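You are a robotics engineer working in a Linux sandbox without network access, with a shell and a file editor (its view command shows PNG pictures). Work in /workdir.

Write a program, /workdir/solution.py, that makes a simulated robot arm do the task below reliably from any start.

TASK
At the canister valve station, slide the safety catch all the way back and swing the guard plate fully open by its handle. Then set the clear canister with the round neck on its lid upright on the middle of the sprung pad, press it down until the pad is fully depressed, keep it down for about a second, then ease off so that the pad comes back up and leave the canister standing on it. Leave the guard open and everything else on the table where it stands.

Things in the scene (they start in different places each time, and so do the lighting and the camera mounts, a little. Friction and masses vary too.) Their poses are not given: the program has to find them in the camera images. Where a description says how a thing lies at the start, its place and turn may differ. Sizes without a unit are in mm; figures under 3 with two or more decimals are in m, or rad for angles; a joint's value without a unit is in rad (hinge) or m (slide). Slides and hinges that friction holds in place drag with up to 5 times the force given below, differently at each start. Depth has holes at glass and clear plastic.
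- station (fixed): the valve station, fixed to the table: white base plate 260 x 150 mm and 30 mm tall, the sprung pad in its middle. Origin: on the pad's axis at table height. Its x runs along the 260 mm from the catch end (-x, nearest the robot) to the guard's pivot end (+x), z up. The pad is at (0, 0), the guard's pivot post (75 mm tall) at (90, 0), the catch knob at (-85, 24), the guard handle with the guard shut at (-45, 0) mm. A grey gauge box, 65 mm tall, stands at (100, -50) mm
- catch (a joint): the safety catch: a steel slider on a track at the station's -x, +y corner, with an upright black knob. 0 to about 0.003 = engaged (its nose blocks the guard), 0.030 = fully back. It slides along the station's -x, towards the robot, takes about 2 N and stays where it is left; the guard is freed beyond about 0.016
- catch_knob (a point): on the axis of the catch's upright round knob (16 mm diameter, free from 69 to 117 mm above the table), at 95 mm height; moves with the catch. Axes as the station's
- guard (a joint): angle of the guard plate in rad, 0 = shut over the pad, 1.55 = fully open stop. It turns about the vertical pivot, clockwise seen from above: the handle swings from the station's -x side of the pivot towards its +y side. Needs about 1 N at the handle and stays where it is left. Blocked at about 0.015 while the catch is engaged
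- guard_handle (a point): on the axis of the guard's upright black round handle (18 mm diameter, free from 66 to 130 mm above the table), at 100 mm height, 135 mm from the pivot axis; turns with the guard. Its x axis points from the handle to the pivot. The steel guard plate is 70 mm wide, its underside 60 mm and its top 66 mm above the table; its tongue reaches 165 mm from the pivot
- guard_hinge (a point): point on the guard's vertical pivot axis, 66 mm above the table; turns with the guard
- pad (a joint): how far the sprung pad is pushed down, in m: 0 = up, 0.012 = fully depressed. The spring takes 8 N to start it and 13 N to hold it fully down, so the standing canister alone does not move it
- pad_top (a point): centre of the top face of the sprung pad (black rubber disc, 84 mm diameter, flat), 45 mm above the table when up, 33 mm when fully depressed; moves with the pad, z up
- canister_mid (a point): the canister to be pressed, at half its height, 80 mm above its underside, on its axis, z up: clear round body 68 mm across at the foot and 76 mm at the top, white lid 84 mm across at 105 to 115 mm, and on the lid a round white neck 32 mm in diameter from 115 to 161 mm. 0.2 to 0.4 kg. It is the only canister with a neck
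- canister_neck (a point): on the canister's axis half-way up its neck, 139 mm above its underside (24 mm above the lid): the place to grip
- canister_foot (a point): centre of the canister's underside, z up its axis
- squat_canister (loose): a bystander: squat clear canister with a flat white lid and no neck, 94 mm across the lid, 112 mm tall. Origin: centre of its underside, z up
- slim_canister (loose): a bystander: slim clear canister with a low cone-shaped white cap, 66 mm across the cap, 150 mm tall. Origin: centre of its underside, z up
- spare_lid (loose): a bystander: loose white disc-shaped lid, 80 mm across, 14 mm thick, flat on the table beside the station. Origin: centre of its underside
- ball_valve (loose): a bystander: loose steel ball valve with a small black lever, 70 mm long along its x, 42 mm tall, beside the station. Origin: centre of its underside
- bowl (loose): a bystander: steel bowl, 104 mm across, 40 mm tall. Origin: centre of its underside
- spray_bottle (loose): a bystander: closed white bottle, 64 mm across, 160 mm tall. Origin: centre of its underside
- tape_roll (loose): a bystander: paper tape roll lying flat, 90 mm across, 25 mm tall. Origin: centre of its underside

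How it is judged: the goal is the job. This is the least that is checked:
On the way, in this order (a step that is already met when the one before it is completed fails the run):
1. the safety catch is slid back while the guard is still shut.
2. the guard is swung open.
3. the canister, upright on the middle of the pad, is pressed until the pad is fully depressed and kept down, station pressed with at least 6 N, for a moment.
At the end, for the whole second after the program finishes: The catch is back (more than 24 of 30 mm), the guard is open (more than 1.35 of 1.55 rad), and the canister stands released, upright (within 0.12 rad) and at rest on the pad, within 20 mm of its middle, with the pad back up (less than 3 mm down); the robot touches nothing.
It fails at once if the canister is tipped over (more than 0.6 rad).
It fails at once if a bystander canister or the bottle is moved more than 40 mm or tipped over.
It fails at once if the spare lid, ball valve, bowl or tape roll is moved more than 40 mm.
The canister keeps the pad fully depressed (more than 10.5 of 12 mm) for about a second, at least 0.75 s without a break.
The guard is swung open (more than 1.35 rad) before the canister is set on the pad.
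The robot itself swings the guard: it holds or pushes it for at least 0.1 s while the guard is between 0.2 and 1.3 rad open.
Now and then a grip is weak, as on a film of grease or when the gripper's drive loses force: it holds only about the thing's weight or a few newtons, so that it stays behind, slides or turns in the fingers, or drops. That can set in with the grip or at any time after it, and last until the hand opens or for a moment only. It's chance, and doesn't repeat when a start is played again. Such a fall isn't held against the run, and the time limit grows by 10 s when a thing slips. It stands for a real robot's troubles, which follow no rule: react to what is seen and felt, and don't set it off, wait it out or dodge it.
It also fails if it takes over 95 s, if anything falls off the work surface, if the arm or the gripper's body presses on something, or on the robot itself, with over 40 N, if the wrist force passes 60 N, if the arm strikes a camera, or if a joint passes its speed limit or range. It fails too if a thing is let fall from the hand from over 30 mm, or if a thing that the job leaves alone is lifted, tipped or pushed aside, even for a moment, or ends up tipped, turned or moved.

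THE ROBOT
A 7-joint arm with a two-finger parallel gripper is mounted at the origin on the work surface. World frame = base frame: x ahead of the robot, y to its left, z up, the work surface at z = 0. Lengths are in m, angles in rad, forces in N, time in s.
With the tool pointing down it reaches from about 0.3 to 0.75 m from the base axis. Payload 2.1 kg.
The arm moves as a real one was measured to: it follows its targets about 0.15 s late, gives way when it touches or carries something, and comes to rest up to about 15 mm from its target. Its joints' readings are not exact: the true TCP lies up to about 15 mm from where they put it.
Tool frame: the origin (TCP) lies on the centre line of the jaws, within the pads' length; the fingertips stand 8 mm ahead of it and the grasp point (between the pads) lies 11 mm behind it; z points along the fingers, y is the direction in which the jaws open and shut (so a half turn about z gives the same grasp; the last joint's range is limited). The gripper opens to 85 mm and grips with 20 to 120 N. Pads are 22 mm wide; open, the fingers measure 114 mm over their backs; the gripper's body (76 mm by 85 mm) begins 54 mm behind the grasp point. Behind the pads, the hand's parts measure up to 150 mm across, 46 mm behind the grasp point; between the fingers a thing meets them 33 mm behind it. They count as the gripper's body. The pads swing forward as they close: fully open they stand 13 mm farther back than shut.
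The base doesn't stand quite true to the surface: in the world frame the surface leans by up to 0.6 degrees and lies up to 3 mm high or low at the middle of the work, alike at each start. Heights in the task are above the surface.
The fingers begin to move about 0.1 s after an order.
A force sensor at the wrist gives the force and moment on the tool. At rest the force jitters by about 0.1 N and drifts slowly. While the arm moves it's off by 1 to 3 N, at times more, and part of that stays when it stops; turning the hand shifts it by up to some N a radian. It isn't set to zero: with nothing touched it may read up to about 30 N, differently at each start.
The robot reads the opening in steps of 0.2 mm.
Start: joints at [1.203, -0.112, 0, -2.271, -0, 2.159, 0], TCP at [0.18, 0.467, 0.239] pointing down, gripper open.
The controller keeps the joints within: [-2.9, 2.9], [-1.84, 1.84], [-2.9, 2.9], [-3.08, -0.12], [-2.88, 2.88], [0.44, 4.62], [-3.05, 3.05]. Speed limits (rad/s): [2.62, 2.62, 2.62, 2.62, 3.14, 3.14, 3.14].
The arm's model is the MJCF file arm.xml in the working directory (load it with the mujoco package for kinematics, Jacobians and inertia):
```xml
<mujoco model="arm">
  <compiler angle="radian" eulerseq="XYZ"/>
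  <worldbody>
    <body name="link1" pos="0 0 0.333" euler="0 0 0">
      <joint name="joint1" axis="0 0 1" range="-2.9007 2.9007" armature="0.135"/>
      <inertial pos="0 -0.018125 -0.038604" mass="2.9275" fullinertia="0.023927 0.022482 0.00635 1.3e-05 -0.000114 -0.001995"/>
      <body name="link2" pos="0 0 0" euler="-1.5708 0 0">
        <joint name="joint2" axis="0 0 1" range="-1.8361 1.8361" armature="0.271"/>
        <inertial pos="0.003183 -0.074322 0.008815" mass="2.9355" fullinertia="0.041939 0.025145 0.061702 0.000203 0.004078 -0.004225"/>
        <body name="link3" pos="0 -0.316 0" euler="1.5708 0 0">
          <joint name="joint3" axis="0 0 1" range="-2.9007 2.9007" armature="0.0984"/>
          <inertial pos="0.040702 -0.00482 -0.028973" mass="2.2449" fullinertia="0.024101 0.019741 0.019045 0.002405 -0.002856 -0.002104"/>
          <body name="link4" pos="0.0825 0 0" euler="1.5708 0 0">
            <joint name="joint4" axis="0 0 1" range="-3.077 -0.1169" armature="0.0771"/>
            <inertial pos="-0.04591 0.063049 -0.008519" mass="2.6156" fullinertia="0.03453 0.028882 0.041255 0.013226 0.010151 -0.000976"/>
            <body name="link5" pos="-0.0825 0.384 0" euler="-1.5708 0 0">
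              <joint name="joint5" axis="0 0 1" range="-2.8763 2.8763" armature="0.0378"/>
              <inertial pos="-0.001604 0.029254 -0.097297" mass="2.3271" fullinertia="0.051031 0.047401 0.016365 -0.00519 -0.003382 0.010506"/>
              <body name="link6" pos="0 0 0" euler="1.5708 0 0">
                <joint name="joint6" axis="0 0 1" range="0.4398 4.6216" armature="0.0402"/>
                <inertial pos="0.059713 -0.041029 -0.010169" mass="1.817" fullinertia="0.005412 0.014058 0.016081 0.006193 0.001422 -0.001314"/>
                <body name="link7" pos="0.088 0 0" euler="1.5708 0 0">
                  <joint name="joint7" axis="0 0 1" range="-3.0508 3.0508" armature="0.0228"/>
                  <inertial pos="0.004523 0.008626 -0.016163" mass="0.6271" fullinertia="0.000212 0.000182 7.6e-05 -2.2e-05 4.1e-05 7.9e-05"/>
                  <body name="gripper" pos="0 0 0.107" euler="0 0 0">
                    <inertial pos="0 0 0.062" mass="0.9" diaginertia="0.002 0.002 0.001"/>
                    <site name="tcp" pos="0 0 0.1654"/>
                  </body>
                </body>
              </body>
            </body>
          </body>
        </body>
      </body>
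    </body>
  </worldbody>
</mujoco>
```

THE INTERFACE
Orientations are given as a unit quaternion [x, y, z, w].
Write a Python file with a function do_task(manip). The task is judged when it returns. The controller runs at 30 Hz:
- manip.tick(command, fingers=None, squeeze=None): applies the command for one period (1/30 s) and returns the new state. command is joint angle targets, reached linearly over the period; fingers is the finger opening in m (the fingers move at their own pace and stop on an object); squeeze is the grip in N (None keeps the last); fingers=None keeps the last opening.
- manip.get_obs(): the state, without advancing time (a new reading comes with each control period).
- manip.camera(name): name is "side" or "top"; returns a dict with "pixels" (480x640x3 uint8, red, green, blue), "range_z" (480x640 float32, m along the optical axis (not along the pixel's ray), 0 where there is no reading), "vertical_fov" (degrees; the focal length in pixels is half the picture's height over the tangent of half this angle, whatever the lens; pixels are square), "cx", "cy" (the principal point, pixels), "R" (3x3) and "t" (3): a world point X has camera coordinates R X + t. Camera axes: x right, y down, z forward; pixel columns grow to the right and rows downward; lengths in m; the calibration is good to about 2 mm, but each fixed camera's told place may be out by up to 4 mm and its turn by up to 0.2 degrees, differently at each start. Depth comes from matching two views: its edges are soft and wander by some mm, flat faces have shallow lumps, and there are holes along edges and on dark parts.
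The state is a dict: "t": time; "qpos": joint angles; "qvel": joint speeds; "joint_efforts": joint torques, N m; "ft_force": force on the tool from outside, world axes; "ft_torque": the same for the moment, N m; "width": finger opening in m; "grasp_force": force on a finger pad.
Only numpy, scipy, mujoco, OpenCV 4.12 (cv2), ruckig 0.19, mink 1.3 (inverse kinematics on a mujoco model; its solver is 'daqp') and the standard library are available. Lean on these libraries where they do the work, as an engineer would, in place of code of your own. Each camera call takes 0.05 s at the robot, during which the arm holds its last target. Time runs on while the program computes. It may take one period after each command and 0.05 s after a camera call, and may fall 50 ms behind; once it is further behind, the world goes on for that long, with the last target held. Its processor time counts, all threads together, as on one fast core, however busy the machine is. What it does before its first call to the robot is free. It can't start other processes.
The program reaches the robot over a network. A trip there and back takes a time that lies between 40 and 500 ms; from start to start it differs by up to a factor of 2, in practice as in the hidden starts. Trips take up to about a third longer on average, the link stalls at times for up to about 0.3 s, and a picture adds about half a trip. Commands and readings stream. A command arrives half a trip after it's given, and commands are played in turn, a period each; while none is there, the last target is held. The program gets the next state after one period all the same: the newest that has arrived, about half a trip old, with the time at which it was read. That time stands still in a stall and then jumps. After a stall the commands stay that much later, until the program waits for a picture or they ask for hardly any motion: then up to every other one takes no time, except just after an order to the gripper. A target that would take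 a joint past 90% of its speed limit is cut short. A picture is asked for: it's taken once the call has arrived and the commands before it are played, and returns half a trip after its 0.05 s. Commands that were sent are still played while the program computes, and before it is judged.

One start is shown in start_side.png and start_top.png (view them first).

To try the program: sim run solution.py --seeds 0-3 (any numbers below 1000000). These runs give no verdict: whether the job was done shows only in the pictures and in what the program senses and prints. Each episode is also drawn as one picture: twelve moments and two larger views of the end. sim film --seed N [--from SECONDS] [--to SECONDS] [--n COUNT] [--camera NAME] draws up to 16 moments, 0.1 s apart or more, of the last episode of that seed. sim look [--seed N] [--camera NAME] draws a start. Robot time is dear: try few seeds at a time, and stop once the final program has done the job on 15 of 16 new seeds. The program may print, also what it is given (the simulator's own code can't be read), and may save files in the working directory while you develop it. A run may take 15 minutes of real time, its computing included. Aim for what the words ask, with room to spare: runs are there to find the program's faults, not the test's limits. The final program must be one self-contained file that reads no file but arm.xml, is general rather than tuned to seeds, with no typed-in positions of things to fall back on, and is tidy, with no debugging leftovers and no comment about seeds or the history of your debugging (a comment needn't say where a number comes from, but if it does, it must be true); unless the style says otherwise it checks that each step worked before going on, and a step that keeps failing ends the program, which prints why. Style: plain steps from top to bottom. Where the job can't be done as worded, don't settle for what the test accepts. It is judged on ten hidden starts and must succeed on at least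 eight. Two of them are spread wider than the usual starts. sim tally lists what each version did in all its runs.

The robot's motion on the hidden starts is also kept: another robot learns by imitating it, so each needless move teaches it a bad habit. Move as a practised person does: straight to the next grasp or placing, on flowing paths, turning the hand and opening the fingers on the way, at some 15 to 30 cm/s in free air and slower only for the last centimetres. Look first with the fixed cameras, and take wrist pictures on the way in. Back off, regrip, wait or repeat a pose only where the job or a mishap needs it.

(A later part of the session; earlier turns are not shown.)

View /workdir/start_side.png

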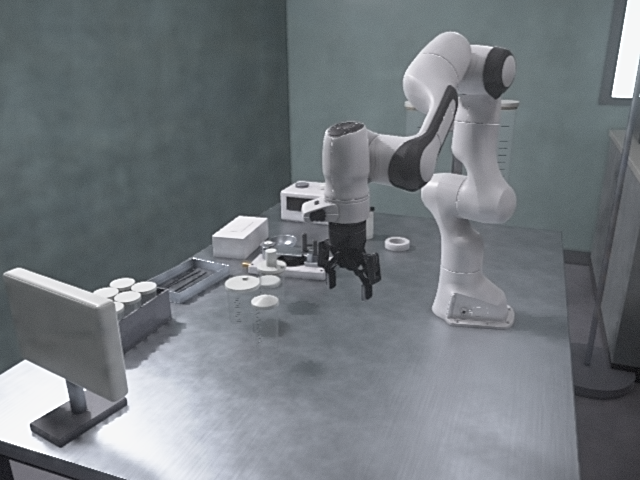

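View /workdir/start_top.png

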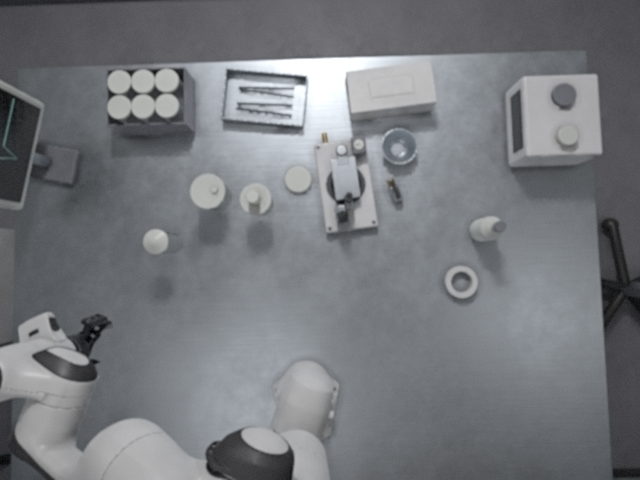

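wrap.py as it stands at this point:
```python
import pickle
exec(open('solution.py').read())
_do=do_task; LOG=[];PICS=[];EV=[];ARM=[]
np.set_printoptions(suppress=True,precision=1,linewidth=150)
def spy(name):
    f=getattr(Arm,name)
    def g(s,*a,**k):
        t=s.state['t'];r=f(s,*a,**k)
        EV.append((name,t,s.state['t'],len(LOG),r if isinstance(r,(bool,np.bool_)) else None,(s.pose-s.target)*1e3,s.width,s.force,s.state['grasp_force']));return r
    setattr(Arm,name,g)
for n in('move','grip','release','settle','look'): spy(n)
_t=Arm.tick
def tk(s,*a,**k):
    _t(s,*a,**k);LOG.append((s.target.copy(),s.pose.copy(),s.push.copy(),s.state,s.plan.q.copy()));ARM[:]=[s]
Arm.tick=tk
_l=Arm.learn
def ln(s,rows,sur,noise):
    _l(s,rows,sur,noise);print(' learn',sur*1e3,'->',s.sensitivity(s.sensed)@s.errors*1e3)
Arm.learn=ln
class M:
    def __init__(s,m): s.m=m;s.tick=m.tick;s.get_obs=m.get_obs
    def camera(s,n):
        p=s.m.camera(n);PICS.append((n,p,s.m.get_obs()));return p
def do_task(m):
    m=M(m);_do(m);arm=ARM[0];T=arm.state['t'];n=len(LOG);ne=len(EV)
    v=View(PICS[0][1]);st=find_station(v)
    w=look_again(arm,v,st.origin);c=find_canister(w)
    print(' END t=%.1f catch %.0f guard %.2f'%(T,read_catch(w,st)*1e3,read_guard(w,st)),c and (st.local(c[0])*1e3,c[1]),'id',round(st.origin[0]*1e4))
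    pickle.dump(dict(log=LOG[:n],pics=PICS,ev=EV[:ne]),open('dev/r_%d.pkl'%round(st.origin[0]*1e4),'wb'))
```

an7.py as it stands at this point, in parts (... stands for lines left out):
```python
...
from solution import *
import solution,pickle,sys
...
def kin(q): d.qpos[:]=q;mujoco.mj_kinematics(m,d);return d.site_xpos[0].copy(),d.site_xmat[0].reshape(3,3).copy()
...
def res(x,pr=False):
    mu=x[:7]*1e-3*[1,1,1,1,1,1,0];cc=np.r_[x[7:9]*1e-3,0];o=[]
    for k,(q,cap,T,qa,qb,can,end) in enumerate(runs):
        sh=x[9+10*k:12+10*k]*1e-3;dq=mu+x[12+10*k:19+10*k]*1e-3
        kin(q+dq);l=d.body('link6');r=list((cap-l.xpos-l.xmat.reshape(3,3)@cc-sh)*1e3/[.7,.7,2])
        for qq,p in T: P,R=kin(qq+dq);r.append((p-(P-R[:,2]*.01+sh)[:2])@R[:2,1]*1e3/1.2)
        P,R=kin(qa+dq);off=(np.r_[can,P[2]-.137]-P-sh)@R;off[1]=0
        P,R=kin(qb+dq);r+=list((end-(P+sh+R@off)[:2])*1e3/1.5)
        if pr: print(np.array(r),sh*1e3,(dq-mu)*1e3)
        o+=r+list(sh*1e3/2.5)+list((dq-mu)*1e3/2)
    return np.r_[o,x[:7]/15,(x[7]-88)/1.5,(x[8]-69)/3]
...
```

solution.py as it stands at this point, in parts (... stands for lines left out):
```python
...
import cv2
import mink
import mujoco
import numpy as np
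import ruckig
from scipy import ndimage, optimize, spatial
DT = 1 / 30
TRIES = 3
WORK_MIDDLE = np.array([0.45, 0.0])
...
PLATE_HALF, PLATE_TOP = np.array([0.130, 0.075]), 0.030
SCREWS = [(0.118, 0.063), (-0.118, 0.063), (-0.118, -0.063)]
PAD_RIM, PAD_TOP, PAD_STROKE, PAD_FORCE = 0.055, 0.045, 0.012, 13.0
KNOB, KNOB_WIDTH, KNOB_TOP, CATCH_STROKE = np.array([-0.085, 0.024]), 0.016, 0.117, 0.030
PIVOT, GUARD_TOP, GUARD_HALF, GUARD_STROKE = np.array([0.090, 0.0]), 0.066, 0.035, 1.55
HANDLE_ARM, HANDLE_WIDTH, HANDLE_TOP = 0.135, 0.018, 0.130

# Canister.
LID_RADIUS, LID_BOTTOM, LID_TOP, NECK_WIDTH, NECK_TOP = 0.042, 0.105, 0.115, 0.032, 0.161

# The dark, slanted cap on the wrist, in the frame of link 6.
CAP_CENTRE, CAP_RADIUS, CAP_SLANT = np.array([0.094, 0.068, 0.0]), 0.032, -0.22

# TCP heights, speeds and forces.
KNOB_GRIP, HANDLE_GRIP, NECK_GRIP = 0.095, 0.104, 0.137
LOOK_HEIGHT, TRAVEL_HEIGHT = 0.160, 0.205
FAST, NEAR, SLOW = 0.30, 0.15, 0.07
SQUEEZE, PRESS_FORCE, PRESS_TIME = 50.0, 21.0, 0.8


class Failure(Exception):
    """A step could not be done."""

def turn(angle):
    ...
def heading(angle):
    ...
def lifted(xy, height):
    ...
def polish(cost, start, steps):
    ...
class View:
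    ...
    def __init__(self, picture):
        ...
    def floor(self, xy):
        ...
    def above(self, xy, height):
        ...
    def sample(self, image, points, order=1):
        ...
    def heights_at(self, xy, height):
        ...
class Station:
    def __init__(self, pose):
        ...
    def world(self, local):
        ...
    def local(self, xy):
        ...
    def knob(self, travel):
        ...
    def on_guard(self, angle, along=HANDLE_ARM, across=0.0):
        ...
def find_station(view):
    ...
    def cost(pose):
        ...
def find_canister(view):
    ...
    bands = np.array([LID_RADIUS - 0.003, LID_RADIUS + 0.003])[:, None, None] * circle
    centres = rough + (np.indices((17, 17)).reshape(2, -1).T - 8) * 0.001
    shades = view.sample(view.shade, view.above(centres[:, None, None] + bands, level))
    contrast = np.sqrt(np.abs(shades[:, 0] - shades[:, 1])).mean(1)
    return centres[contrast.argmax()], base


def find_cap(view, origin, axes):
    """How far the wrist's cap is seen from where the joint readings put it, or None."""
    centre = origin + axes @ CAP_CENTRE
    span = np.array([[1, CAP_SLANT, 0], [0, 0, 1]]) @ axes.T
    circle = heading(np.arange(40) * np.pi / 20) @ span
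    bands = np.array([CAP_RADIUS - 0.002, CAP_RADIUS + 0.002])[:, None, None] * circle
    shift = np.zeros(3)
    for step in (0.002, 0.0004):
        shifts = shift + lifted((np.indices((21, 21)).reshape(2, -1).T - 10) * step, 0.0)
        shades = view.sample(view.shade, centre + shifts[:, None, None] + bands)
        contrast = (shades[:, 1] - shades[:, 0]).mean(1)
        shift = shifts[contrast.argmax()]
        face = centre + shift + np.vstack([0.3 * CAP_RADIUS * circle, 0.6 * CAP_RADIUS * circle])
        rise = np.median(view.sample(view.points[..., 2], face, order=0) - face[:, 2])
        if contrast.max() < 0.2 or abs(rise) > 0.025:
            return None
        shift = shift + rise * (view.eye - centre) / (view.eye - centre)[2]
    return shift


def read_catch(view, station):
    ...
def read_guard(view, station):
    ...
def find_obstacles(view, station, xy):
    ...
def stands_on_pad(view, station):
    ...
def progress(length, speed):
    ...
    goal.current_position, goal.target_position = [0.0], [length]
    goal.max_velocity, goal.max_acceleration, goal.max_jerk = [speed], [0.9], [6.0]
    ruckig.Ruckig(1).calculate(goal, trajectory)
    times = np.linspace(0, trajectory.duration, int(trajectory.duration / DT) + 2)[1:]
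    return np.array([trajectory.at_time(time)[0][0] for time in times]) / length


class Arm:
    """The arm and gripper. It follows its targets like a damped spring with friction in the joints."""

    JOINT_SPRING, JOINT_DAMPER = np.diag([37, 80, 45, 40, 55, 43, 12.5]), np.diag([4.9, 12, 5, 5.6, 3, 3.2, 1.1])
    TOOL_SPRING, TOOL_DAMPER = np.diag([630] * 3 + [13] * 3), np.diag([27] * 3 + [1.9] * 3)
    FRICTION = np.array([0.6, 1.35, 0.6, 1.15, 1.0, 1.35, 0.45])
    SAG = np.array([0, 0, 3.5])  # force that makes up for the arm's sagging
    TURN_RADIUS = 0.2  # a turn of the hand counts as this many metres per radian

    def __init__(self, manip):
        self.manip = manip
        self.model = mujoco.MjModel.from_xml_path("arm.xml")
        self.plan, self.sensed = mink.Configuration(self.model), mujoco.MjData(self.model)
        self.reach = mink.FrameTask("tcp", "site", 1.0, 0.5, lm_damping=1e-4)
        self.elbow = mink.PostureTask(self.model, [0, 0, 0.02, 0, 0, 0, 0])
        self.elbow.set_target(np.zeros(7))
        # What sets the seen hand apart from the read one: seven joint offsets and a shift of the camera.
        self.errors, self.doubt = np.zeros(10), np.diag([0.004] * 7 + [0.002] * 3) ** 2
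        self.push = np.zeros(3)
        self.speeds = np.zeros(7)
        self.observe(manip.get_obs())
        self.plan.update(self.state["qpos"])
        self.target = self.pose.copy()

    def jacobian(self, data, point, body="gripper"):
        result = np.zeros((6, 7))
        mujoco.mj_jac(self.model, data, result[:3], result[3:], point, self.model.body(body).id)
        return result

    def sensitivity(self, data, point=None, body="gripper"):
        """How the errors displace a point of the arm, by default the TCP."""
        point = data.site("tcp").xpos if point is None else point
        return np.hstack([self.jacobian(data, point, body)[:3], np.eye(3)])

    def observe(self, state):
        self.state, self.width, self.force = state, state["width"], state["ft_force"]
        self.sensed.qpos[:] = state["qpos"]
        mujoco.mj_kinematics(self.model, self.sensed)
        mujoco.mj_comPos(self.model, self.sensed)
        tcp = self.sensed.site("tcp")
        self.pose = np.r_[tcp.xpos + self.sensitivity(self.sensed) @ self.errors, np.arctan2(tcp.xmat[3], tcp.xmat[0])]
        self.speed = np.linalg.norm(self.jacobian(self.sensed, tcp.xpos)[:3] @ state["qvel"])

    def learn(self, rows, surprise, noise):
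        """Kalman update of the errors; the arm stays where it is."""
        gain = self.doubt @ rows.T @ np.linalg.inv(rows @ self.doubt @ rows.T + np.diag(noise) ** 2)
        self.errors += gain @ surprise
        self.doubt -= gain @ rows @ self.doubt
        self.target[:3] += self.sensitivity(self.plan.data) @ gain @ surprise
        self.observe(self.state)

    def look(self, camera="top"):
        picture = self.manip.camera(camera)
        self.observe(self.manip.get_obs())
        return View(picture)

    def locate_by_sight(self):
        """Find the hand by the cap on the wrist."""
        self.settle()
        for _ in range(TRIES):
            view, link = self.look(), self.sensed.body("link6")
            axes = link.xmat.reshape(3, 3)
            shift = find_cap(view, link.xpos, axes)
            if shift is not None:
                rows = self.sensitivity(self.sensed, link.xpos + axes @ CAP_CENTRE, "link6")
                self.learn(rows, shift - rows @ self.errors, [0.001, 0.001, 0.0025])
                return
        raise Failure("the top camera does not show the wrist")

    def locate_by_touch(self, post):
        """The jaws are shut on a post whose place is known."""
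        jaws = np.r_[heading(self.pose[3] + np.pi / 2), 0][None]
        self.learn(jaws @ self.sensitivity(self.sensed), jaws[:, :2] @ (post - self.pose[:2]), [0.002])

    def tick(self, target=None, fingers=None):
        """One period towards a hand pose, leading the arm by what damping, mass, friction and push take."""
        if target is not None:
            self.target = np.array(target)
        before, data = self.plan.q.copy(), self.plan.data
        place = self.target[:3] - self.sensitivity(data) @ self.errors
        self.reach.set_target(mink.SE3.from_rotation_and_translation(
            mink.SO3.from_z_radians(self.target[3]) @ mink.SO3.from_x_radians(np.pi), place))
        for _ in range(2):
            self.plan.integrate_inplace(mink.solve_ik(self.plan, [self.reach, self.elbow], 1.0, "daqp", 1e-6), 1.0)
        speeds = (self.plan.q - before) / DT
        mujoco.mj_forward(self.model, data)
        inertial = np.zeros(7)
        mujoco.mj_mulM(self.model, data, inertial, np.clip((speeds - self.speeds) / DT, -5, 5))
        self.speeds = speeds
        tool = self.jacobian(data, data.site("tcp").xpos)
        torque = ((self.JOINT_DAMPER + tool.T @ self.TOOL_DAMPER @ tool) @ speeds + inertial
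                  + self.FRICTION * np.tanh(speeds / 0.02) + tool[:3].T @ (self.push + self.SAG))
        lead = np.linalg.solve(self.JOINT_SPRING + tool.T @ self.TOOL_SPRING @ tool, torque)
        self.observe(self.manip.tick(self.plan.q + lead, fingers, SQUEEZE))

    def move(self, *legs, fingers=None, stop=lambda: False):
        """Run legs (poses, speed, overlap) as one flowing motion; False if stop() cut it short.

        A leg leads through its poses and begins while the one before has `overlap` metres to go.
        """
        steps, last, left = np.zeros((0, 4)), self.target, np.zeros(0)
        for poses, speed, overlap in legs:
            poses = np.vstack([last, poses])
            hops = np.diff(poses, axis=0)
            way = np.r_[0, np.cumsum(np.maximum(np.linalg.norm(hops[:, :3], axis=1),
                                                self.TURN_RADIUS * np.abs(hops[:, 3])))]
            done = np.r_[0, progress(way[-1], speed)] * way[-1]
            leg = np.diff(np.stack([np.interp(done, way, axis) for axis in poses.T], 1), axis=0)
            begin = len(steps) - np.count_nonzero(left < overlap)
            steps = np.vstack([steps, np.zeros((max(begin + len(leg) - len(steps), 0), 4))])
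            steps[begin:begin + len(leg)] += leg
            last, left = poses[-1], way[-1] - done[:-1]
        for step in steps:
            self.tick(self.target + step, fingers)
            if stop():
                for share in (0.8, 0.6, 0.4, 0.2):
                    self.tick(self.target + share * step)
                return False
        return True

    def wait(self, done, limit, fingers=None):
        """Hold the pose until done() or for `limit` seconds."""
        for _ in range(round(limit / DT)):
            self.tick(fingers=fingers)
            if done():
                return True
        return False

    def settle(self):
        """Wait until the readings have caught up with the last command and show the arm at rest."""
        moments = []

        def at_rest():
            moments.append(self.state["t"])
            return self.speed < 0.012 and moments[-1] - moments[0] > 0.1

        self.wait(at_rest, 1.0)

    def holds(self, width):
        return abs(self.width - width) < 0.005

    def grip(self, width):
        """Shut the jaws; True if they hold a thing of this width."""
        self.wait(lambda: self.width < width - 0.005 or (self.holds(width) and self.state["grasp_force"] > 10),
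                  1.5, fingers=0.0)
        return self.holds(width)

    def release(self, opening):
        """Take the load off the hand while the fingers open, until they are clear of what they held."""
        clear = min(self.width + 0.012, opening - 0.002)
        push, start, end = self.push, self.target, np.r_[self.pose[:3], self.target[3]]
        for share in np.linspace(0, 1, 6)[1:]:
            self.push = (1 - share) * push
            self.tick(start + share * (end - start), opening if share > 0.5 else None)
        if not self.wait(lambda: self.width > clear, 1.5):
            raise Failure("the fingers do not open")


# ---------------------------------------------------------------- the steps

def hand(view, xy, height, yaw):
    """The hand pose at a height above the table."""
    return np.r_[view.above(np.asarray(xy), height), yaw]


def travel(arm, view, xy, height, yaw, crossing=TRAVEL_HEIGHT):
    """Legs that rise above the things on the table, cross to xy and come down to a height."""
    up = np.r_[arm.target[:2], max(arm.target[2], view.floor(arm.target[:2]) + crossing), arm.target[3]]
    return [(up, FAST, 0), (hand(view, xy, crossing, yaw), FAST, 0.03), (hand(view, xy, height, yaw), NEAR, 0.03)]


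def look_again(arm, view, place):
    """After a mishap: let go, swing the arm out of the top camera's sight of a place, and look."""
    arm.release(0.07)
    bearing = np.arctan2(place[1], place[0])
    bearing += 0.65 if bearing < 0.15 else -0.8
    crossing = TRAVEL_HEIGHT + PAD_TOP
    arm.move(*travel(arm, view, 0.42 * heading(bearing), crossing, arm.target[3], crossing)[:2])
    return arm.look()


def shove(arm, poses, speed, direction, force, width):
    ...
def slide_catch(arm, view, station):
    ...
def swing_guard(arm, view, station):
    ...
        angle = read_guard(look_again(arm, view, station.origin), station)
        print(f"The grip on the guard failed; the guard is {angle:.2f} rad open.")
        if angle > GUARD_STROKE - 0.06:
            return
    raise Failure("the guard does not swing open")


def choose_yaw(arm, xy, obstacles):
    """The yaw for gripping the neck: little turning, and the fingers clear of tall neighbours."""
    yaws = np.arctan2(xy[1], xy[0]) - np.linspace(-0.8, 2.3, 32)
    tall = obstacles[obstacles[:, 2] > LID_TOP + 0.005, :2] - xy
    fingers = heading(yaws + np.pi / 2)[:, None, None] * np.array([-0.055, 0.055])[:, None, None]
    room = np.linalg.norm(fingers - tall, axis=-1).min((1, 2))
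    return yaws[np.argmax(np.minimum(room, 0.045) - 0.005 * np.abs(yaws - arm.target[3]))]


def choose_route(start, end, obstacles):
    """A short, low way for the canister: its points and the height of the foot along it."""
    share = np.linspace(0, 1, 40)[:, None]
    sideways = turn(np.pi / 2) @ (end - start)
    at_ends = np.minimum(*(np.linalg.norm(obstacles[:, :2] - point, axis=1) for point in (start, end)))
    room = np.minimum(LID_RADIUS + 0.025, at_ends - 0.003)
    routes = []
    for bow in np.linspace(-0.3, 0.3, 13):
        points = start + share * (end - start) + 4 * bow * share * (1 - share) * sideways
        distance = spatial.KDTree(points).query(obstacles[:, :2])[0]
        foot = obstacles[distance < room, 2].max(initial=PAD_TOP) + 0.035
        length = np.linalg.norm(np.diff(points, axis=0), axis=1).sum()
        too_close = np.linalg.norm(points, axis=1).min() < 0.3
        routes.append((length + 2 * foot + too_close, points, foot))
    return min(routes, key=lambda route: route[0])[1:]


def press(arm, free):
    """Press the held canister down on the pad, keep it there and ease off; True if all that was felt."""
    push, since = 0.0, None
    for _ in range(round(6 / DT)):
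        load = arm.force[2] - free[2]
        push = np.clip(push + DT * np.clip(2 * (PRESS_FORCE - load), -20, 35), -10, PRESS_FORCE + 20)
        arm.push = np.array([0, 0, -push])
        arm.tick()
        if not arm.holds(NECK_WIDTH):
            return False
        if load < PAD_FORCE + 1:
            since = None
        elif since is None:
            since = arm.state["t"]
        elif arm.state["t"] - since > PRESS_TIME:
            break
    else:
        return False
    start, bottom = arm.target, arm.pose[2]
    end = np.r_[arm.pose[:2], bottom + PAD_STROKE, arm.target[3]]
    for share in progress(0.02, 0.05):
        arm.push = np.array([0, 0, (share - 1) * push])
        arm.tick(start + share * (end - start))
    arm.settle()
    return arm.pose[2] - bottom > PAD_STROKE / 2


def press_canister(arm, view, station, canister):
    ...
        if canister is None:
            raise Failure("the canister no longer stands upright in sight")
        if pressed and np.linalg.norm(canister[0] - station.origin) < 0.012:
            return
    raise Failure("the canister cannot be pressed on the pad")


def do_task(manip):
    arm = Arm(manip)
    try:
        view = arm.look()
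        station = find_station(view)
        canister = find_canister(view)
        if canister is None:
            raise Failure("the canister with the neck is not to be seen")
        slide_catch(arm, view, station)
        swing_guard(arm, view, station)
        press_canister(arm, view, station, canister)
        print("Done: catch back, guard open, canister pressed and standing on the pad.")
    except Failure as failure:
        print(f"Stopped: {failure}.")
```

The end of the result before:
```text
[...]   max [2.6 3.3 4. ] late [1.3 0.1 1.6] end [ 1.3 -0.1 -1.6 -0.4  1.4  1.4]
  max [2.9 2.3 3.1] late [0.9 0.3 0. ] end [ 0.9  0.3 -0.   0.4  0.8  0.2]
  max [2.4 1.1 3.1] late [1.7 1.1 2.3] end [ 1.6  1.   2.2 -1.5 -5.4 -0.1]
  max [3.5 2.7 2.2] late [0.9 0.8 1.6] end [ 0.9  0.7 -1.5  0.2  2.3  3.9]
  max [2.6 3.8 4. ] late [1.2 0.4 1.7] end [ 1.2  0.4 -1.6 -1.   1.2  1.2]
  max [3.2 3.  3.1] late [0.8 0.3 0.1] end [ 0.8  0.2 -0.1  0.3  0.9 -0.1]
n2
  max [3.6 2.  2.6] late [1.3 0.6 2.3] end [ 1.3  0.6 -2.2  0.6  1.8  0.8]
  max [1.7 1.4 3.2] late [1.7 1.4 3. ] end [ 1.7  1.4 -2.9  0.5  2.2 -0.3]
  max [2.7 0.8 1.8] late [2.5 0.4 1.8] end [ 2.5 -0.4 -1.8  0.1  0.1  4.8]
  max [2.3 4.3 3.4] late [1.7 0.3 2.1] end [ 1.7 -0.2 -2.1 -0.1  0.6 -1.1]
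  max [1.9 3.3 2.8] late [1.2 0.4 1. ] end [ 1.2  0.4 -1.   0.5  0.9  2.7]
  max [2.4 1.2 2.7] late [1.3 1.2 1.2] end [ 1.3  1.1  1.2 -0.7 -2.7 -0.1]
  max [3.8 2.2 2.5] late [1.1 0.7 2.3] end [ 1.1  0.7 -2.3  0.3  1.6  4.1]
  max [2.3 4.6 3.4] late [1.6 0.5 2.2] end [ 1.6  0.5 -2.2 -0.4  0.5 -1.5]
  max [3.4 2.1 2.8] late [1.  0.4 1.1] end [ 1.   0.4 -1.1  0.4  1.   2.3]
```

```bash
cd /workdir; python - <<'E'
s=open('/workdir/solution.py').read()
def rep(a,b):
    global s
    assert s.count(a)==1,a
    s=s.replace(a,b)
rep("np.array([0.094, 0.068, 0.0])","np.array([0.088, 0.071, 0.0])")
a=s.index("class Arm:");b=s.index("# ---------------------------------------------------------------- the steps")
s=s[:a]+'''class Arm:
    """The arm and gripper. It follows its targets like a damped spring with friction in the joints."""

    JOINT_SPRING, TOOL_SPRING = np.diag([37, 80, 45, 40, 55, 43, 12.5]), np.diag([630] * 3 + [13] * 3)
    JOINT_DAMPER, TOOL_DAMPER = np.diag([4.9, 12, 5, 5.6, 3, 3.2, 1.1]), np.diag([27] * 3 + [1.9] * 3)
    FRICTION = np.array([0.6, 1.35, 0.6, 1.15, 1.0, 1.35, 0.45])
    SAG = np.array([0, 0, 3.5])  # force that makes up for the arm's sagging
    USUAL_OFFSETS = np.array([9.6, -2.8, -5.5, -12.1, 0.5, -11.5, 0]) / 1000  # true less read joint angles
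    TURN_RADIUS = 0.2  # a turn of the hand counts as this many metres per radian

    def __init__(self, manip):
        self.manip = manip
        self.model = mujoco.MjModel.from_xml_path("arm.xml")
        self.plan, self.sensed = mink.Configuration(self.model), mujoco.MjData(self.model)
        self.reach = mink.FrameTask("tcp", "site", 1.0, 0.5, lm_damping=1e-4)
        self.elbow = mink.PostureTask(self.model, [0, 0, 0.02, 0, 0, 0, 0])
        self.elbow.set_target(np.zeros(7))
        # What sets the seen hand apart from the read one: seven joint offsets and a shift of the camera.
        # The commands take up each new estimate gradually.
        self.errors, self.applied = np.zeros(10), np.zeros(10)
        self.doubt = np.diag([0.0025] * 7 + [0.003] * 3) ** 2
        self.push, self.speeds = np.zeros(3), np.zeros(7)
        self.observe(manip.get_obs())
        self.plan.update(self.state["qpos"])
        self.target = self.pose.copy()
        self.errors[:7] = self.USUAL_OFFSETS

    def jacobian(self, data, point, body="gripper"):
        result = np.zeros((6, 7))
        mujoco.mj_jac(self.model, data, result[:3], result[3:], point, self.model.body(body).id)
        return result

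    def sensitivity(self, point, body):
        """How the errors displace a point of the arm."""
        return np.hstack([self.jacobian(self.sensed, point, body)[:3], np.eye(3)])

    def observe(self, state):
        self.state, self.width, self.force = state, state["width"], state["ft_force"]
        self.sensed.qpos[:] = state["qpos"] + self.errors[:7]
        mujoco.mj_kinematics(self.model, self.sensed)
        mujoco.mj_comPos(self.model, self.sensed)
        tcp = self.sensed.site("tcp")
        self.pose = np.r_[tcp.xpos + self.errors[7:], np.arctan2(tcp.xmat[3], tcp.xmat[0])]
        self.speed = np.linalg.norm(self.jacobian(self.sensed, tcp.xpos)[:3] @ state["qvel"])

    def learn(self, rows, surprise, noise):
        """Kalman update of the errors."""
        gain = self.doubt @ rows.T @ np.linalg.inv(rows @ self.doubt @ rows.T + np.diag(noise) ** 2)
        self.errors += gain @ surprise
        self.doubt -= gain @ rows @ self.doubt
        self.observe(self.state)

    def look(self, camera="top"):
        picture = self.manip.camera(camera)
        self.observe(self.manip.get_obs())
        return View(picture)

    def locate_by_sight(self):
        """Find the hand by the cap on the wrist."""
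        self.settle()
        for _ in range(TRIES):
            view, link = self.look(), self.sensed.body("link6")
            axes = link.xmat.reshape(3, 3)
            cap = link.xpos + axes @ CAP_CENTRE
            shift = find_cap(view, cap + self.errors[7:], axes)
            if shift is not None:
                self.learn(self.sensitivity(cap, "link6"), shift, [0.001, 0.001, 0.0025])
                return
        raise Failure("the top camera does not show the wrist")

    def locate_by_touch(self, post):
        """Find the hand by a post between its jaws whose place is known."""
        jaws = heading(self.pose[3] + np.pi / 2)[None]
        self.learn(jaws @ self.sensitivity(self.pose[:3], "gripper")[:2], jaws @ (post - self.pose[:2]), [0.002])

    def tick(self, target=None, fingers=None):
        """One period towards a hand pose, leading the arm by what damping, mass, friction and push take."""
        if target is not None:
            self.target = np.array(target)
        self.applied += 0.2 * (self.errors - self.applied)
        before, data = self.plan.q.copy(), self.plan.data
        down = mink.SO3.from_z_radians(self.target[3]) @ mink.SO3.from_x_radians(np.pi)
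        self.reach.set_target(mink.SE3.from_rotation_and_translation(down, self.target[:3] - self.applied[7:]))
        for _ in range(2):
            self.plan.integrate_inplace(mink.solve_ik(self.plan, [self.reach, self.elbow], 1.0, "daqp", 1e-6), 1.0)
        speeds = (self.plan.q - before) / DT
        mujoco.mj_forward(self.model, data)
        inertial = np.zeros(7)
        mujoco.mj_mulM(self.model, data, inertial, np.clip((speeds - self.speeds) / DT, -5, 5))
        self.speeds = speeds
        tool = self.jacobian(data, data.site("tcp").xpos)
        torque = ((self.JOINT_DAMPER + tool.T @ self.TOOL_DAMPER @ tool) @ speeds + inertial
                  + self.FRICTION * np.tanh(speeds / 0.02) + tool[:3].T @ (self.push + self.SAG))
        lead = np.linalg.solve(self.JOINT_SPRING + tool.T @ self.TOOL_SPRING @ tool, torque)
        self.observe(self.manip.tick(self.plan.q - self.applied[:7] + lead, fingers, SQUEEZE))

    def move(self, *legs, fingers=None, stop=lambda: False):
        """Run legs (poses, speed, overlap) as one flowing motion; False if stop() cut it short.

        A leg leads through its poses and begins while the one before has `overlap` metres to go.
        """
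        steps, last, left, begin = np.zeros((0, 4)), self.target, np.zeros(0), 0
        for poses, speed, overlap in legs:
            poses = np.vstack([last, poses])
            hops = np.diff(poses, axis=0)
            way = np.r_[0, np.cumsum(np.maximum(np.linalg.norm(hops[:, :3], axis=1),
                                                self.TURN_RADIUS * np.abs(hops[:, 3])))]
            done = np.r_[0, progress(way[-1], speed)] * way[-1]
            leg = np.diff(np.stack([np.interp(done, way, axis) for axis in poses.T], 1), axis=0)
            begin += np.count_nonzero(left >= overlap)
            steps = np.vstack([steps, np.zeros((max(begin + len(leg) - len(steps), 0), 4))])
            steps[begin:begin + len(leg)] += leg
            last, left = poses[-1], way[-1] - done[:-1]
        for step in steps:
            self.tick(self.target + step, fingers)
            if stop():
                for share in (0.75, 0.5, 0.25):
                    self.tick(self.target + share * step)
                return False
        return True

    def lean(self, direction, free, force, gain):
        """One period of working up to a force along a direction; returns the force felt over `free`."""
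        wanting = force - (free - self.force) @ direction
        self.push = self.push + direction * DT * np.clip(gain * wanting, -20, 60)
        self.push *= min(1, 70 / max(np.linalg.norm(self.push), 1))
        self.tick()
        return (free - self.force) @ direction

    def wait(self, done, limit, fingers=None):
        """Hold the pose until done() or for `limit` seconds."""
        for _ in range(round(limit / DT)):
            self.tick(fingers=fingers)
            if done():
                return True
        return False

    def settle(self):
        """Wait until the readings show the arm at rest near its target."""
        self.wait(lambda: self.speed < 0.015 and np.linalg.norm((self.pose - self.target)[:3]) < 0.006, 0.8)

    def holds(self, width):
        return abs(self.width - width) < 0.006

    def firm(self):
        return self.state["grasp_force"] > SQUEEZE / 2

    def grip(self, width):
        """Shut the jaws; True if they hold a thing of this width firmly."""
        self.wait(lambda: self.width < width - 0.006 or (self.holds(width) and self.firm()), 1.2, fingers=0.0)
        return self.holds(width) and self.firm()

    def release(self, opening):
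        """Take the load off the hand while the fingers open, until they are clear of what they held."""
        clear = min(self.width + 0.008, opening - 0.002)
        push = self.push
        for share in np.linspace(0, 1, 6)[1:]:
            self.push = (1 - share) * push
            self.tick(fingers=opening if share > 0.5 else None)
        if not self.wait(lambda: self.width > clear, 1.5):
            raise Failure("the fingers do not open")


'''+s[b:]
rep('''def find_cap(view, origin, axes):
    """How far the wrist's cap is seen from where the joint readings put it, or None."""
    centre = origin + axes @ CAP_CENTRE
''','''def find_cap(view, centre, axes):
    """How far from its expected centre the wrist's cap is seen, or None."""
''')
a=s.index("def shove");b=s.index("def choose_yaw")
s=s[:a]+'''def shove(arm, poses, speed, direction, width, tolerance):
    """Drive a gripped post through the poses and lean it on its stop; True if the stop is felt there."""
    if not arm.move((poses, speed, 0), stop=lambda: not arm.holds(width)):
        return False
    sliding, direction = arm.force, np.r_[direction, 0]
    for _ in range(round(1.5 / DT)):
        felt = arm.lean(direction, sliding, 10, gain=6)
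        short = (arm.target - arm.pose)[:3] @ direction
        if not arm.holds(width) or short < -0.02:
            return False
        if felt > 5 and arm.speed < 0.01 and short < tolerance:
            return True
    return False


def slide_catch(arm, view, station):
    """Pinch the knob from above and draw it back against its stop."""
    yaw = station.yaw - 0.2  # keeps both fingers away from the guard's handle
    back, position = -heading(station.yaw), 0.0015
    for _ in range(TRIES):
        knob = station.knob(position)
        arm.move(*travel(arm, view, knob, LOOK_HEIGHT, yaw), fingers=0.05)
        arm.locate_by_sight()
        if descend(arm, [(hand(view, knob, KNOB_GRIP, yaw), NEAR, 0)]) and arm.grip(KNOB_WIDTH):
            arm.locate_by_touch(knob)
            end = np.r_[arm.pose[:2] + (CATCH_STROKE - position) * back, arm.target[2:]]
            if shove(arm, end, SLOW, back, KNOB_WIDTH, tolerance=0.003):
                arm.release(0.065)
                return
        position = read_catch(look_again(arm, view, station.origin), station)
        print(f"The catch's stop was not felt; the catch is seen {position * 1000:.0f} mm back.")
        if position > CATCH_STROKE - 0.0015:
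            return
    raise Failure("the catch does not slide back")


def swing_guard(arm, view, station):
    """Take the handle and turn with it about the pivot as far as the open stop."""
    pivot, angle = station.world(PIVOT), 0.0
    onward = heading(station.yaw + np.pi / 2 - GUARD_STROKE)
    for _ in range(TRIES):
        handle, yaw = station.on_guard(angle), station.yaw - angle
        if arm.target[2] < LOOK_HEIGHT:  # still at the knob: the handle enters the open jaws from the side
            legs = [(hand(view, handle, HANDLE_GRIP, yaw), NEAR, 0)]
        else:
            legs = travel(arm, view, handle, HANDLE_GRIP, yaw)
        if descend(arm, legs, fingers=0.065) and arm.grip(HANDLE_WIDTH):
            if angle == 0:
                arm.locate_by_touch(handle)
            spoke = arm.pose[:2] - pivot
            arc = [hand(view, pivot + turn(-swept) @ spoke, HANDLE_GRIP, yaw - swept)
                   for swept in np.linspace(0, GUARD_STROKE - angle, 60)[1:]]
            if shove(arm, arc, FAST, onward, HANDLE_WIDTH, tolerance=0.009):
                arm.locate_by_touch(station.on_guard(GUARD_STROKE))
                arm.release(0.05)
                return
        angle = read_guard(look_again(arm, view, station.origin), station)
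        print(f"The guard's stop was not felt; the guard is seen {angle:.2f} rad open.")
        if angle > GUARD_STROKE - 0.055:
            return
    raise Failure("the guard does not swing open")


'''+s[b:]
rep('''def look_again(''','''def descend(arm, legs, fingers=None):
    """Run legs that end at a grip; False if the fingers land on something."""
    free = arm.force
    return arm.move(*legs, fingers=fingers, stop=lambda: arm.force[2] - free[2] > 15)


def look_again(''')
a=s.index("def press(");b=s.index("def do_task")
s=s[:a]+'''def carry(arm, view, points, foot, free):
    """Take the gripped canister along the points and lower it onto the pad.

    Returns "set down", "stayed" (the grip failed before the canister left its place) or "lost".
    """
    pick, yaw = arm.target, arm.target[3]
    route = [hand(view, point, foot + NECK_GRIP, yaw) for point in points]
    over, seat = (hand(view, points[-1], PAD_TOP + NECK_GRIP + gap, yaw) for gap in (SLIP_ROOM, -0.008))

    def near(pose, place):
        return np.linalg.norm((pose - place)[:2]) < 0.01

    def lost():
        return arm.width < NECK_WIDTH / 2

    def stop():
        slipping = not arm.firm() and near(arm.target, pick)
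        landed = near(arm.pose, seat) and arm.force[2] - free[2] > PAD_FORCE
        return lost() or slipping or landed

    arm.move((route[0], 0.2, 0), (route[1:], FAST, 0.025), (over, 0.2, 0.02), (seat, SLOW, 0.012), stop=stop)
    if near(arm.target, seat) and not lost():
        return "set down"
    if np.linalg.norm((arm.target - pick)[:2]) > 0.025:
        return "lost"
    arm.wait(lost, 0.2)
    if not lost():
        arm.move((pick, SLOW, 0), stop=lambda: lost() or arm.force[2] - free[2] > 5)
    return "lost" if lost() and not near(arm.target, pick) else "stayed"


def press(arm, free):
    """Press the held canister down on the pad, keep it there and ease off; True if all that was felt."""
    since = None
    for _ in range(round(6 / DT)):
        load = arm.lean(np.array([0, 0, -1.0]), free, PRESS_FORCE, gain=2.3)
        if not arm.holds(NECK_WIDTH):
            return False
        if load < PAD_FORCE + 1:
            since = None
        elif since is None:
            since = arm.state["t"]
        elif arm.state["t"] - since > PRESS_TIME:
            break
    else:
        return False
    push, start, bottom = arm.push, arm.target, arm.pose[2]
    for share in progress(0.02, 0.05):
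        arm.push = (1 - share) * push
        arm.tick(start + [0, 0, share * (bottom + PAD_STROKE - 0.002 - start[2]), 0])
    return arm.wait(lambda: arm.pose[2] - bottom > PAD_STROKE - 0.005, 1.0)


def press_canister(arm, view, station, canister):
    """Carry the canister by its neck to the pad, press it down and leave it standing there."""
    obstacles = find_obstacles(view, station, canister[0])
    outcome = None
    for _ in range(TRIES + 2):
        xy, base = canister
        points, foot = choose_route(xy, station.origin, obstacles)
        if outcome == "stayed":
            legs = [(hand(view, xy, base + NECK_GRIP, arm.target[3]), NEAR, 0)]
        else:
            legs = travel(arm, view, xy, base + NECK_GRIP, choose_yaw(arm, xy, obstacles), base + TRAVEL_HEIGHT)
        outcome = "lost"
        if descend(arm, legs, fingers=0.065):
            free = arm.force
            if arm.grip(NECK_WIDTH):
                outcome = carry(arm, view, points, foot, free)
            elif arm.holds(NECK_WIDTH):
                outcome = "stayed"
        if outcome == "stayed":
            print("The grip on the canister is weak; taking hold again.")
            arm.release(0.065)
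            continue

        pressed = outcome == "set down" and press(arm, free)
        if pressed:
            slid = abs(arm.target[2] - view.floor(station.origin) - PAD_TOP - NECK_GRIP) > 0.008
            arm.release(0.065)
            arm.move((hand(view, station.origin, PAD_TOP + TRAVEL_HEIGHT, arm.target[3]), FAST, 0))
            if not slid and stands_on_pad(arm.look("side"), station):
                return
        print("The canister may have slipped; looking where it is.")
        canister = find_canister(look_again(arm, view, arm.pose[:2]))
        if canister is None:
            raise Failure("the canister no longer stands upright in sight")
        if pressed and np.linalg.norm(canister[0] - station.origin) < 0.01:
            return
    raise Failure("the canister cannot be pressed on the pad")


'''+s[b:]
rep(".max(initial=PAD_TOP) + 0.035",".max(initial=PAD_TOP) + SLIP_ROOM")
rep("FAST, NEAR, SLOW =","SLIP_ROOM = 0.035  # under the carried canister: as far as its neck can slide and still be held\nFAST, NEAR, SLOW =")
rep("KNOB_GRIP, HANDLE_GRIP, NECK_GRIP = 0.095, 0.104, 0.137","KNOB_GRIP, HANDLE_GRIP, NECK_GRIP = 0.094, 0.102, 0.135")
open('/workdir/solution.py','w').write(s)
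w=open('wrap.py').read()
w=w.replace("s.sensitivity(s.sensed)@s.errors*1e3","s.sensitivity(s.pose[:3],'gripper')@s.errors*1e3").replace("print(' learn',sur*1e3,'->',s.sensitivity(s.pose[:3],'gripper')@s.errors*1e3)","LN.append(sur*1e3)").replace("LOG=[];","LN=[];LOG=[];")
w=w.replace("    v=View(PICS[0][1]);","""    print(' learn',*LN)
    tt=np.array([l[3]['t'] for l in LOG]);z=np.array([l[1][2] for l in LOG]);i=int(np.argmin([l[2][2] for l in LOG]));low=(abs(z-z[i])<.0015)&(abs(tt-tt[i])<1.8);j=i
    while low[j-1]: j-=1
    k=i
    while k+1<n and low[k+1]: k+=1
    print(' down %.2f s, rise %.1f, min grasp'%(tt[k]-tt[j],(z[k:k+18].max()-z[i])*1e3),[round(l[3]['t'],1) for l in LOG if 1<l[3]['grasp_force']<20][:40:3])
    v=View(PICS[0][1]);""")
open('wrap.py','w').write(w)
E
sim run wrap.py --seeds 6-9
```

```text
seed 6: ran (26.6 s, 0.43 s of it while the program computed)
  peaks (forces smoothed over 0.04 s; joint_speed as a share of its limit): {'wrist_N': 25.23, 'joint_speed': 0.61}
  printed:
    Done: catch back, guard open, canister pressed and standing on the pad.
     learn [-1.1 -1.5  1.7] [-0.3] [-0.9] [-2.1]
     down 1.50 s, rise 12.9, min grasp [5.1]
     END t=23.0 catch 30 guard 1.53 (array([-2.4,  5.7]), 0.045) id 5494
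seed 7: ran (23.29 s, 0.44 s of it while the program computed)
  peaks (forces smoothed over 0.04 s; joint_speed as a share of its limit): {'wrist_N': 24.27, 'joint_speed': 0.59}
  printed:
    Done: catch back, guard open, canister pressed and standing on the pad.
     learn [-1.3 -2.4  0.5] [0.3] [-0.7] [-1.8]
     down 1.41 s, rise 13.5, min grasp [4.7]
     END t=19.6 catch 30 guard 1.51 (array([-3. , -0.2]), 0.045) id 5741
seed 8: ran (25.71 s, 0.45 s of it while the program computed)
  peaks (forces smoothed over 0.04 s; joint_speed as a share of its limit): {'wrist_N': 23.72, 'joint_speed': 0.62}
  printed:
    Done: catch back, guard open, canister pressed and standing on the pad.
     learn [ 1.2 -3.   2.4] [1.1] [0.4] [-1.6]
     down 1.46 s, rise 12.5, min grasp [6.6]
     END t=22.1 catch 29 guard 1.52 (array([-3.8,  4.1]), 0.045) id 5443
seed 9: ran (26.19 s, 0.42 s of it while the program computed)
  peaks (forces smoothed over 0.04 s; joint_speed as a share of its limit): {'wrist_N': 24.1, 'joint_speed': 0.62}
  printed:
    Done: catch back, guard open, canister pressed and standing on the pad.
     learn [5.1 0.6 0.8] [0.7] [-0.] [0.2]
     down 1.31 s, rise 13.0, min grasp [8.1]
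     END t=22.4 catch 30 guard 1.53 (array([-4.7, 10.2]), 0.045) id 5372
seed 6 drawn, picture: /workdir/pics/film_30_6.png
seed 7 drawn, picture: /workdir/pics/film_30_7.png
seed 8 drawn, picture: /workdir/pics/film_30_8.png
seed 9 drawn, picture: /workdir/pics/film_30_9.png
4 run
```

```bash
cd /workdir; python show.py 5372; sed -i 's/cap=l.xpos+ax@CAP_CENTRE+find_cap(View(D\[.pics.\]\[1\]\[1\]),l.xpos,ax)/c0=l.xpos+ax@CAP_CENTRE;cap=c0+find_cap(View(D["pics"][1][1]),c0,ax)/; s/e=\[e for e in D\[.ev.\] if e\[0\]==.settle. and e\[3\]>ih\]\[0\];T.append((L\[e\[3\]-1\]/e=[e for e in D["ev"] if e[0]=="release" and e[3]>ih][0];T.append((L[e[3]-9]/' an7.py; sed -i 's/        if pr: print(np.array(r),sh\*1e3,(dq-mu)\*1e3)/        if pr: print(np.array(r),sh*1e3,(dq-mu)*1e3,can*1e3,off*1e3)/' an7.py; python an7.py 5395 4879 5194 5452 5734 5494 5741 5443 5372
```

View /workdir/dev/plot.png

```text
look     0.00-0.13 0 None [-4.9 -6.7 -5.   3.8] 85.4 [-0.1  0.1 -0.2] 0.0
move     0.13-3.66 100 True [-0.5  1.5  5.6  4.9] 50.0 [-3.1 -1.6 -1.1] 0.0
settle   3.66-3.80 104 None [ 0.7  0.9 -2.9  4.9] 50.0 [-2.6 -2.6 -1.5] 0.0
look     3.80-3.98 104 None [ 1.3  0.6 -1.5  4.9] 50.0 [-2.7 -2.2 -0.3] 0.0
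move     3.98-4.73 127 True [-0.3  0.8  1.   0.4] 50.0 [-2.7 -2.9 -1.9] 0.0
grip     4.73-5.18 140 True [ 1.4 -0.8 -1.7  0.9] 14.8 [-4.5 -7.2  0.4] 53.2
move     5.18-5.82 159 True [14.9  1.7 -1.8  2.3] 14.8 [ 5.8  0.5 -3.8] 53.2
release  6.44-6.78 188 None [ -0.9  -0.7  -2.4 -16.8] 24.5 [-3.8 -3.1 -1. ] 0.0
move     6.78-7.61 213 True [ -1.4   0.1  -0.5 -12.7] 65.0 [-1.8 -1.8 -0.2] 0.0
grip     7.61-8.15 229 True [4.  0.6 0.3 2.1] 17.0 [-9.1 -3.1  1.7] 51.0
move     8.15-9.68 275 True [-2.   0.3  0.7 11.8] 17.0 [-9.5  2.  -0.7] 49.2
release  10.15-10.47 299 None [ 0.1  0.8  1.  -5.1] 25.4 [-6.1  0.6 -0.4] 0.0
move     10.47-14.05 406 True [-0.1 -1.9  9.7  2. ] 65.0 [-5.6  0.3 -0.4] 0.0
grip     14.05-14.57 422 True [ 1.  -0.3 -0.8  2.1] 30.9 [-6.4 -0.3 -1.9] 49.4
move     14.57-18.72 546 True [-1.1  1.   6.   0.7] 30.9 [-6.9  0.8  3.8] 50.3
release  21.12-21.48 629 None [-0.7  0.9  2.6  0.9] 41.8 [-5.4  0.1  0. ] 0.0
move     21.48-22.25 652 True [ 3.  -0.7 -1.3  0.8] 65.0 [-6.7  0.6  1.2] 0.0
look     22.25-22.45 652 None [ 2.  -0.3  3.   0.8] 65.0 [-5.5  0.  -0.1] 0.0
[ 0.  -0.4  0.  -0.  -1.4  0.3  0.1 -0.3] [-1.3  3.7 -0. ] [ 1.1  0.   1.2 -0.1  0.5  0.  -0. ] [400.4 448.7] [ -5.3   0.  136.7]
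[ 0.1 -0.1 -0.   0.3 -0.3  0.1  0.8  0. ] [ 4.4 -1.  -0.2] [ 0.3 -0.4  0.3  1.2  0.2  0.7  0. ] [656.  185.8] [ -6.3   0.  136.8]
[0.1 0.9 0.4 1.4 0.5 0.5 0.6 0.8] [ 1.2 -2.2  1.4] [-0.6 -0.5 -0.8  0.4 -0.9  0.2  0. ] [557.8 360.1] [ -7.5   0.  138.3]
[-0.   0.3 -0.1  1.2 -0.2  0.9  0.9  0.4] [-1.9 -1.6 -0.4] [-0.4  0.1 -0.5 -0.2 -0.2  0.1  0. ] [579.7 155.2] [ -3.6   0.  136.5]
[ 0.   0.3 -0.2  0.9 -0.3  0.6  0.7  0. ] [-0.2 -0.8 -0.6] [-0.1 -0.  -0.1  0.1 -0.2  0.2  0. ] [383.6 236.9] [ -6.6   0.  136.3]
[-0.1  0.2  0.2  0.7  0.   1.1  1.4  0.9] [-0.9 -1.6  0.6] [ 0.  -0.1 -0.  -0.4  0.2 -0.1 -0. ] [416.5 437.6] [ -1.    0.  137.6]
[ 0.  -0.1 -0.1  0.5 -0.4  0.9  0.5 -1.2] [-1.6 -1.9 -0.4] [-0.3 -0.2 -0.3  0.6  0.   0.5 -0. ] [625.6 286.2] [ -0.6   0.  136.6]
[ 0.4 -0.5  0.3  0.2 -0.7  0.7  0.3 -0.2] [ 1.1 -2.1  1.1] [-0.3  0.3 -0.4  0.2  0.3 -0.3 -0. ] [391.6 327.6] [ -1.3   0.  138.1]
[-0.1  0.2  0.2  0.7 -0.2 -1.1 -0.3  2.1] [5.1 0.  0.7] [ 0.4  0.9  0.3 -2.   0.2 -1.5  0. ] [392.5 476.1] [ -3.3   0.  137.7]
[ 12.3  -2.5  -8.5 -13.    2.  -11.6   0.   88.   72.4]
[-9.2  2.5 -5.1] [-22.    3.1   0.2]
[-7.7 -5.  -5. ] [-14.  -17.2   0.3]
[-8.8  2.6 -5. ] [-22.    1.5   0.7]
```

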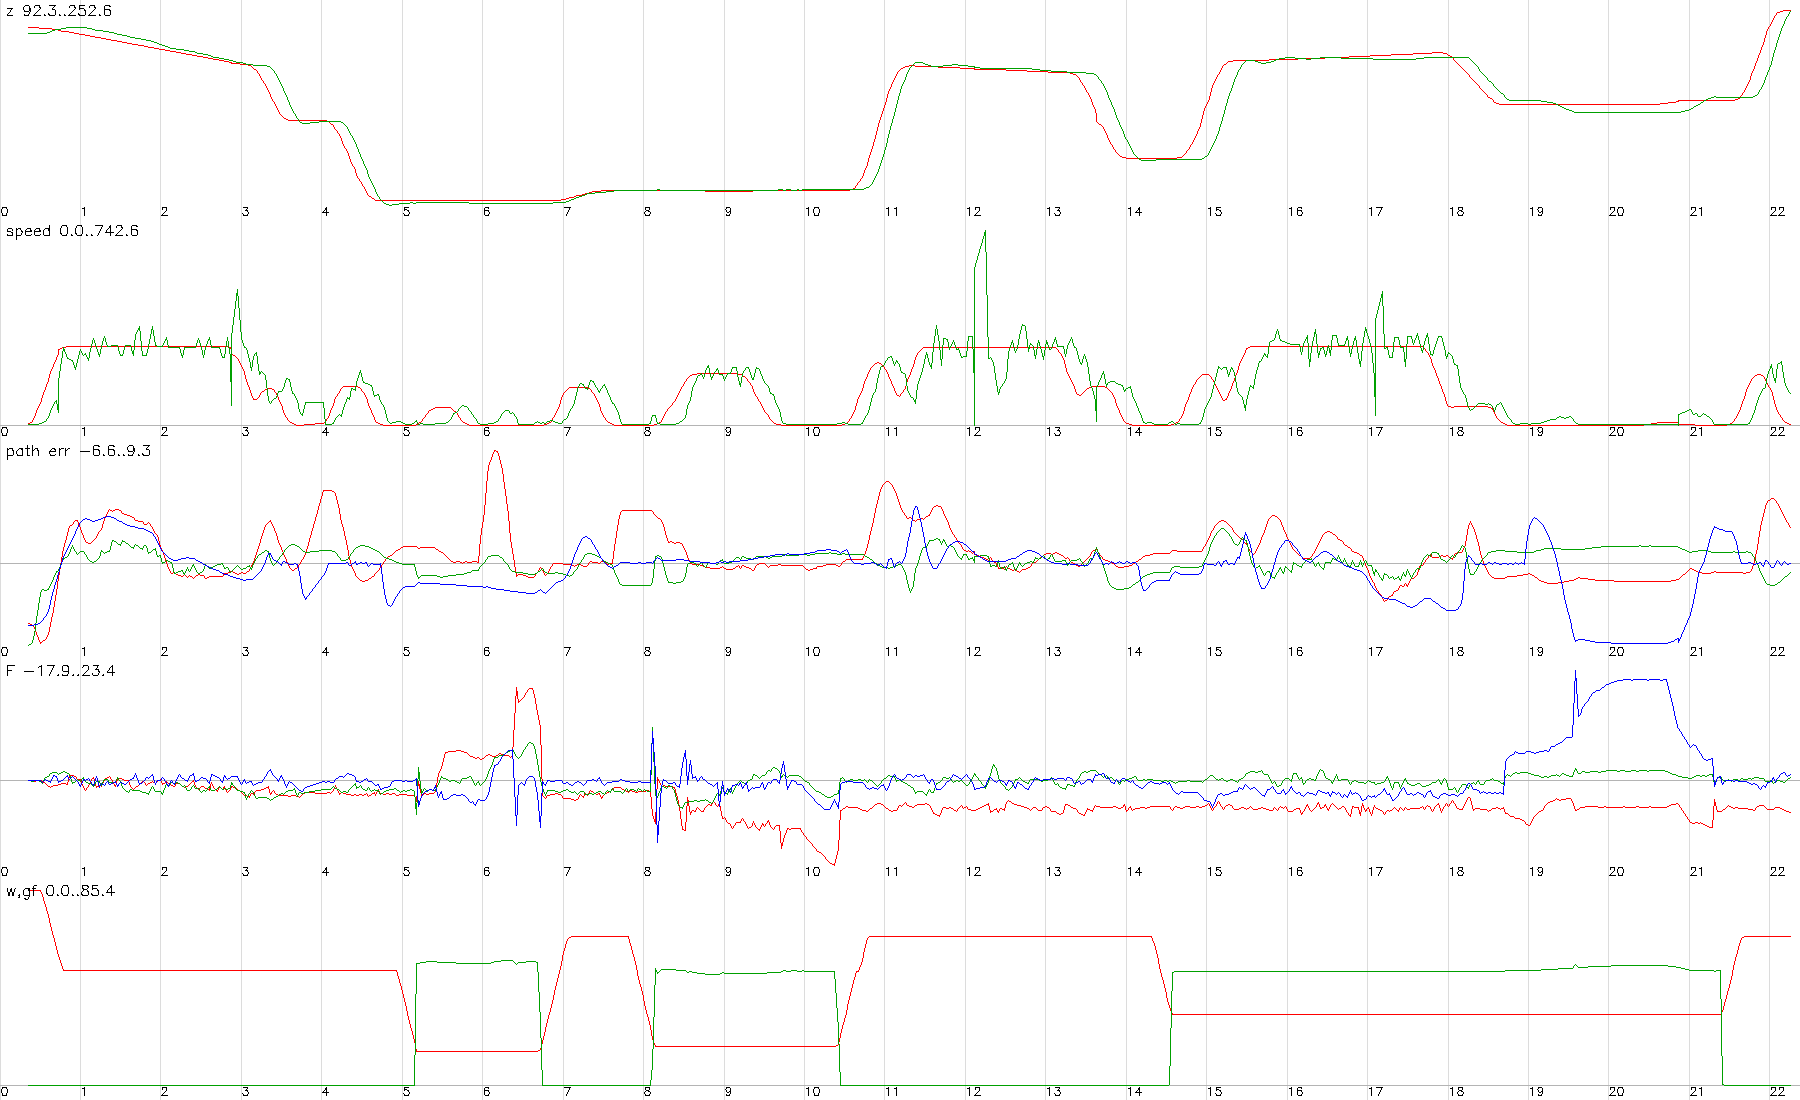

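```bash
cd /workdir; cat > an8.py <<'E'
from solution import *
import pickle
np.set_printoptions(suppress=True,precision=2,linewidth=170)
for s in range(16):
    v=View(pickle.load(open('dev/s%02d.pkl'%s,'rb'))['top'][0])
    ys=np.arange(-.75,.75,.01);xs=np.arange(.85,1.05,.0005)
    G=np.stack(np.meshgrid(xs,ys,indexing='ij'),-1);im=v.sample(v.shade,v.above(G,0))
    g=ndimage.gaussian_filter(im,(3,1),order=(1,0));e=xs[g.argmin(0)]
    best=None
    rng=np.random.default_rng(0)
    for i in range(400):
        k=rng.choice(len(ys),3,replace=False);p=np.polyfit(ys[k],e[k],2);w=abs(np.polyval(p,ys)-e)<.001
        if best is None or w.sum()>best.sum(): best=w
    p=np.polyfit(ys[best],e[best],2);print(s,best.sum(),p*1e3)
E
python an8.py
```

```text
0 103 [ -3.83   1.41 959.74]
1 55 [ -1.11   0.2  951.19]
2 72 [  1.79  -0.53 959.06]
3 65 [ -8.05   9.44 954.57]
4 65 [  0.16   3.15 949.68]
5 92 [ -1.53   2.45 953.4 ]
6 91 [ -1.    -2.06 953.95]
7 92 [-10.28   0.98 953.99]
8 138 [ -2.18   2.69 957.87]
9 101 [ -1.45   1.94 960.25]
10 66 [ -4.41   4.02 954.86]
11 100 [ -0.61  -1.25 950.87]
12 94 [ -0.14   1.51 954.18]
13 68 [  2.84  -0.03 955.84]
14 88 [ -3.36  -4.81 951.89]
15 99 [ -0.28  -2.49 953.53]
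```

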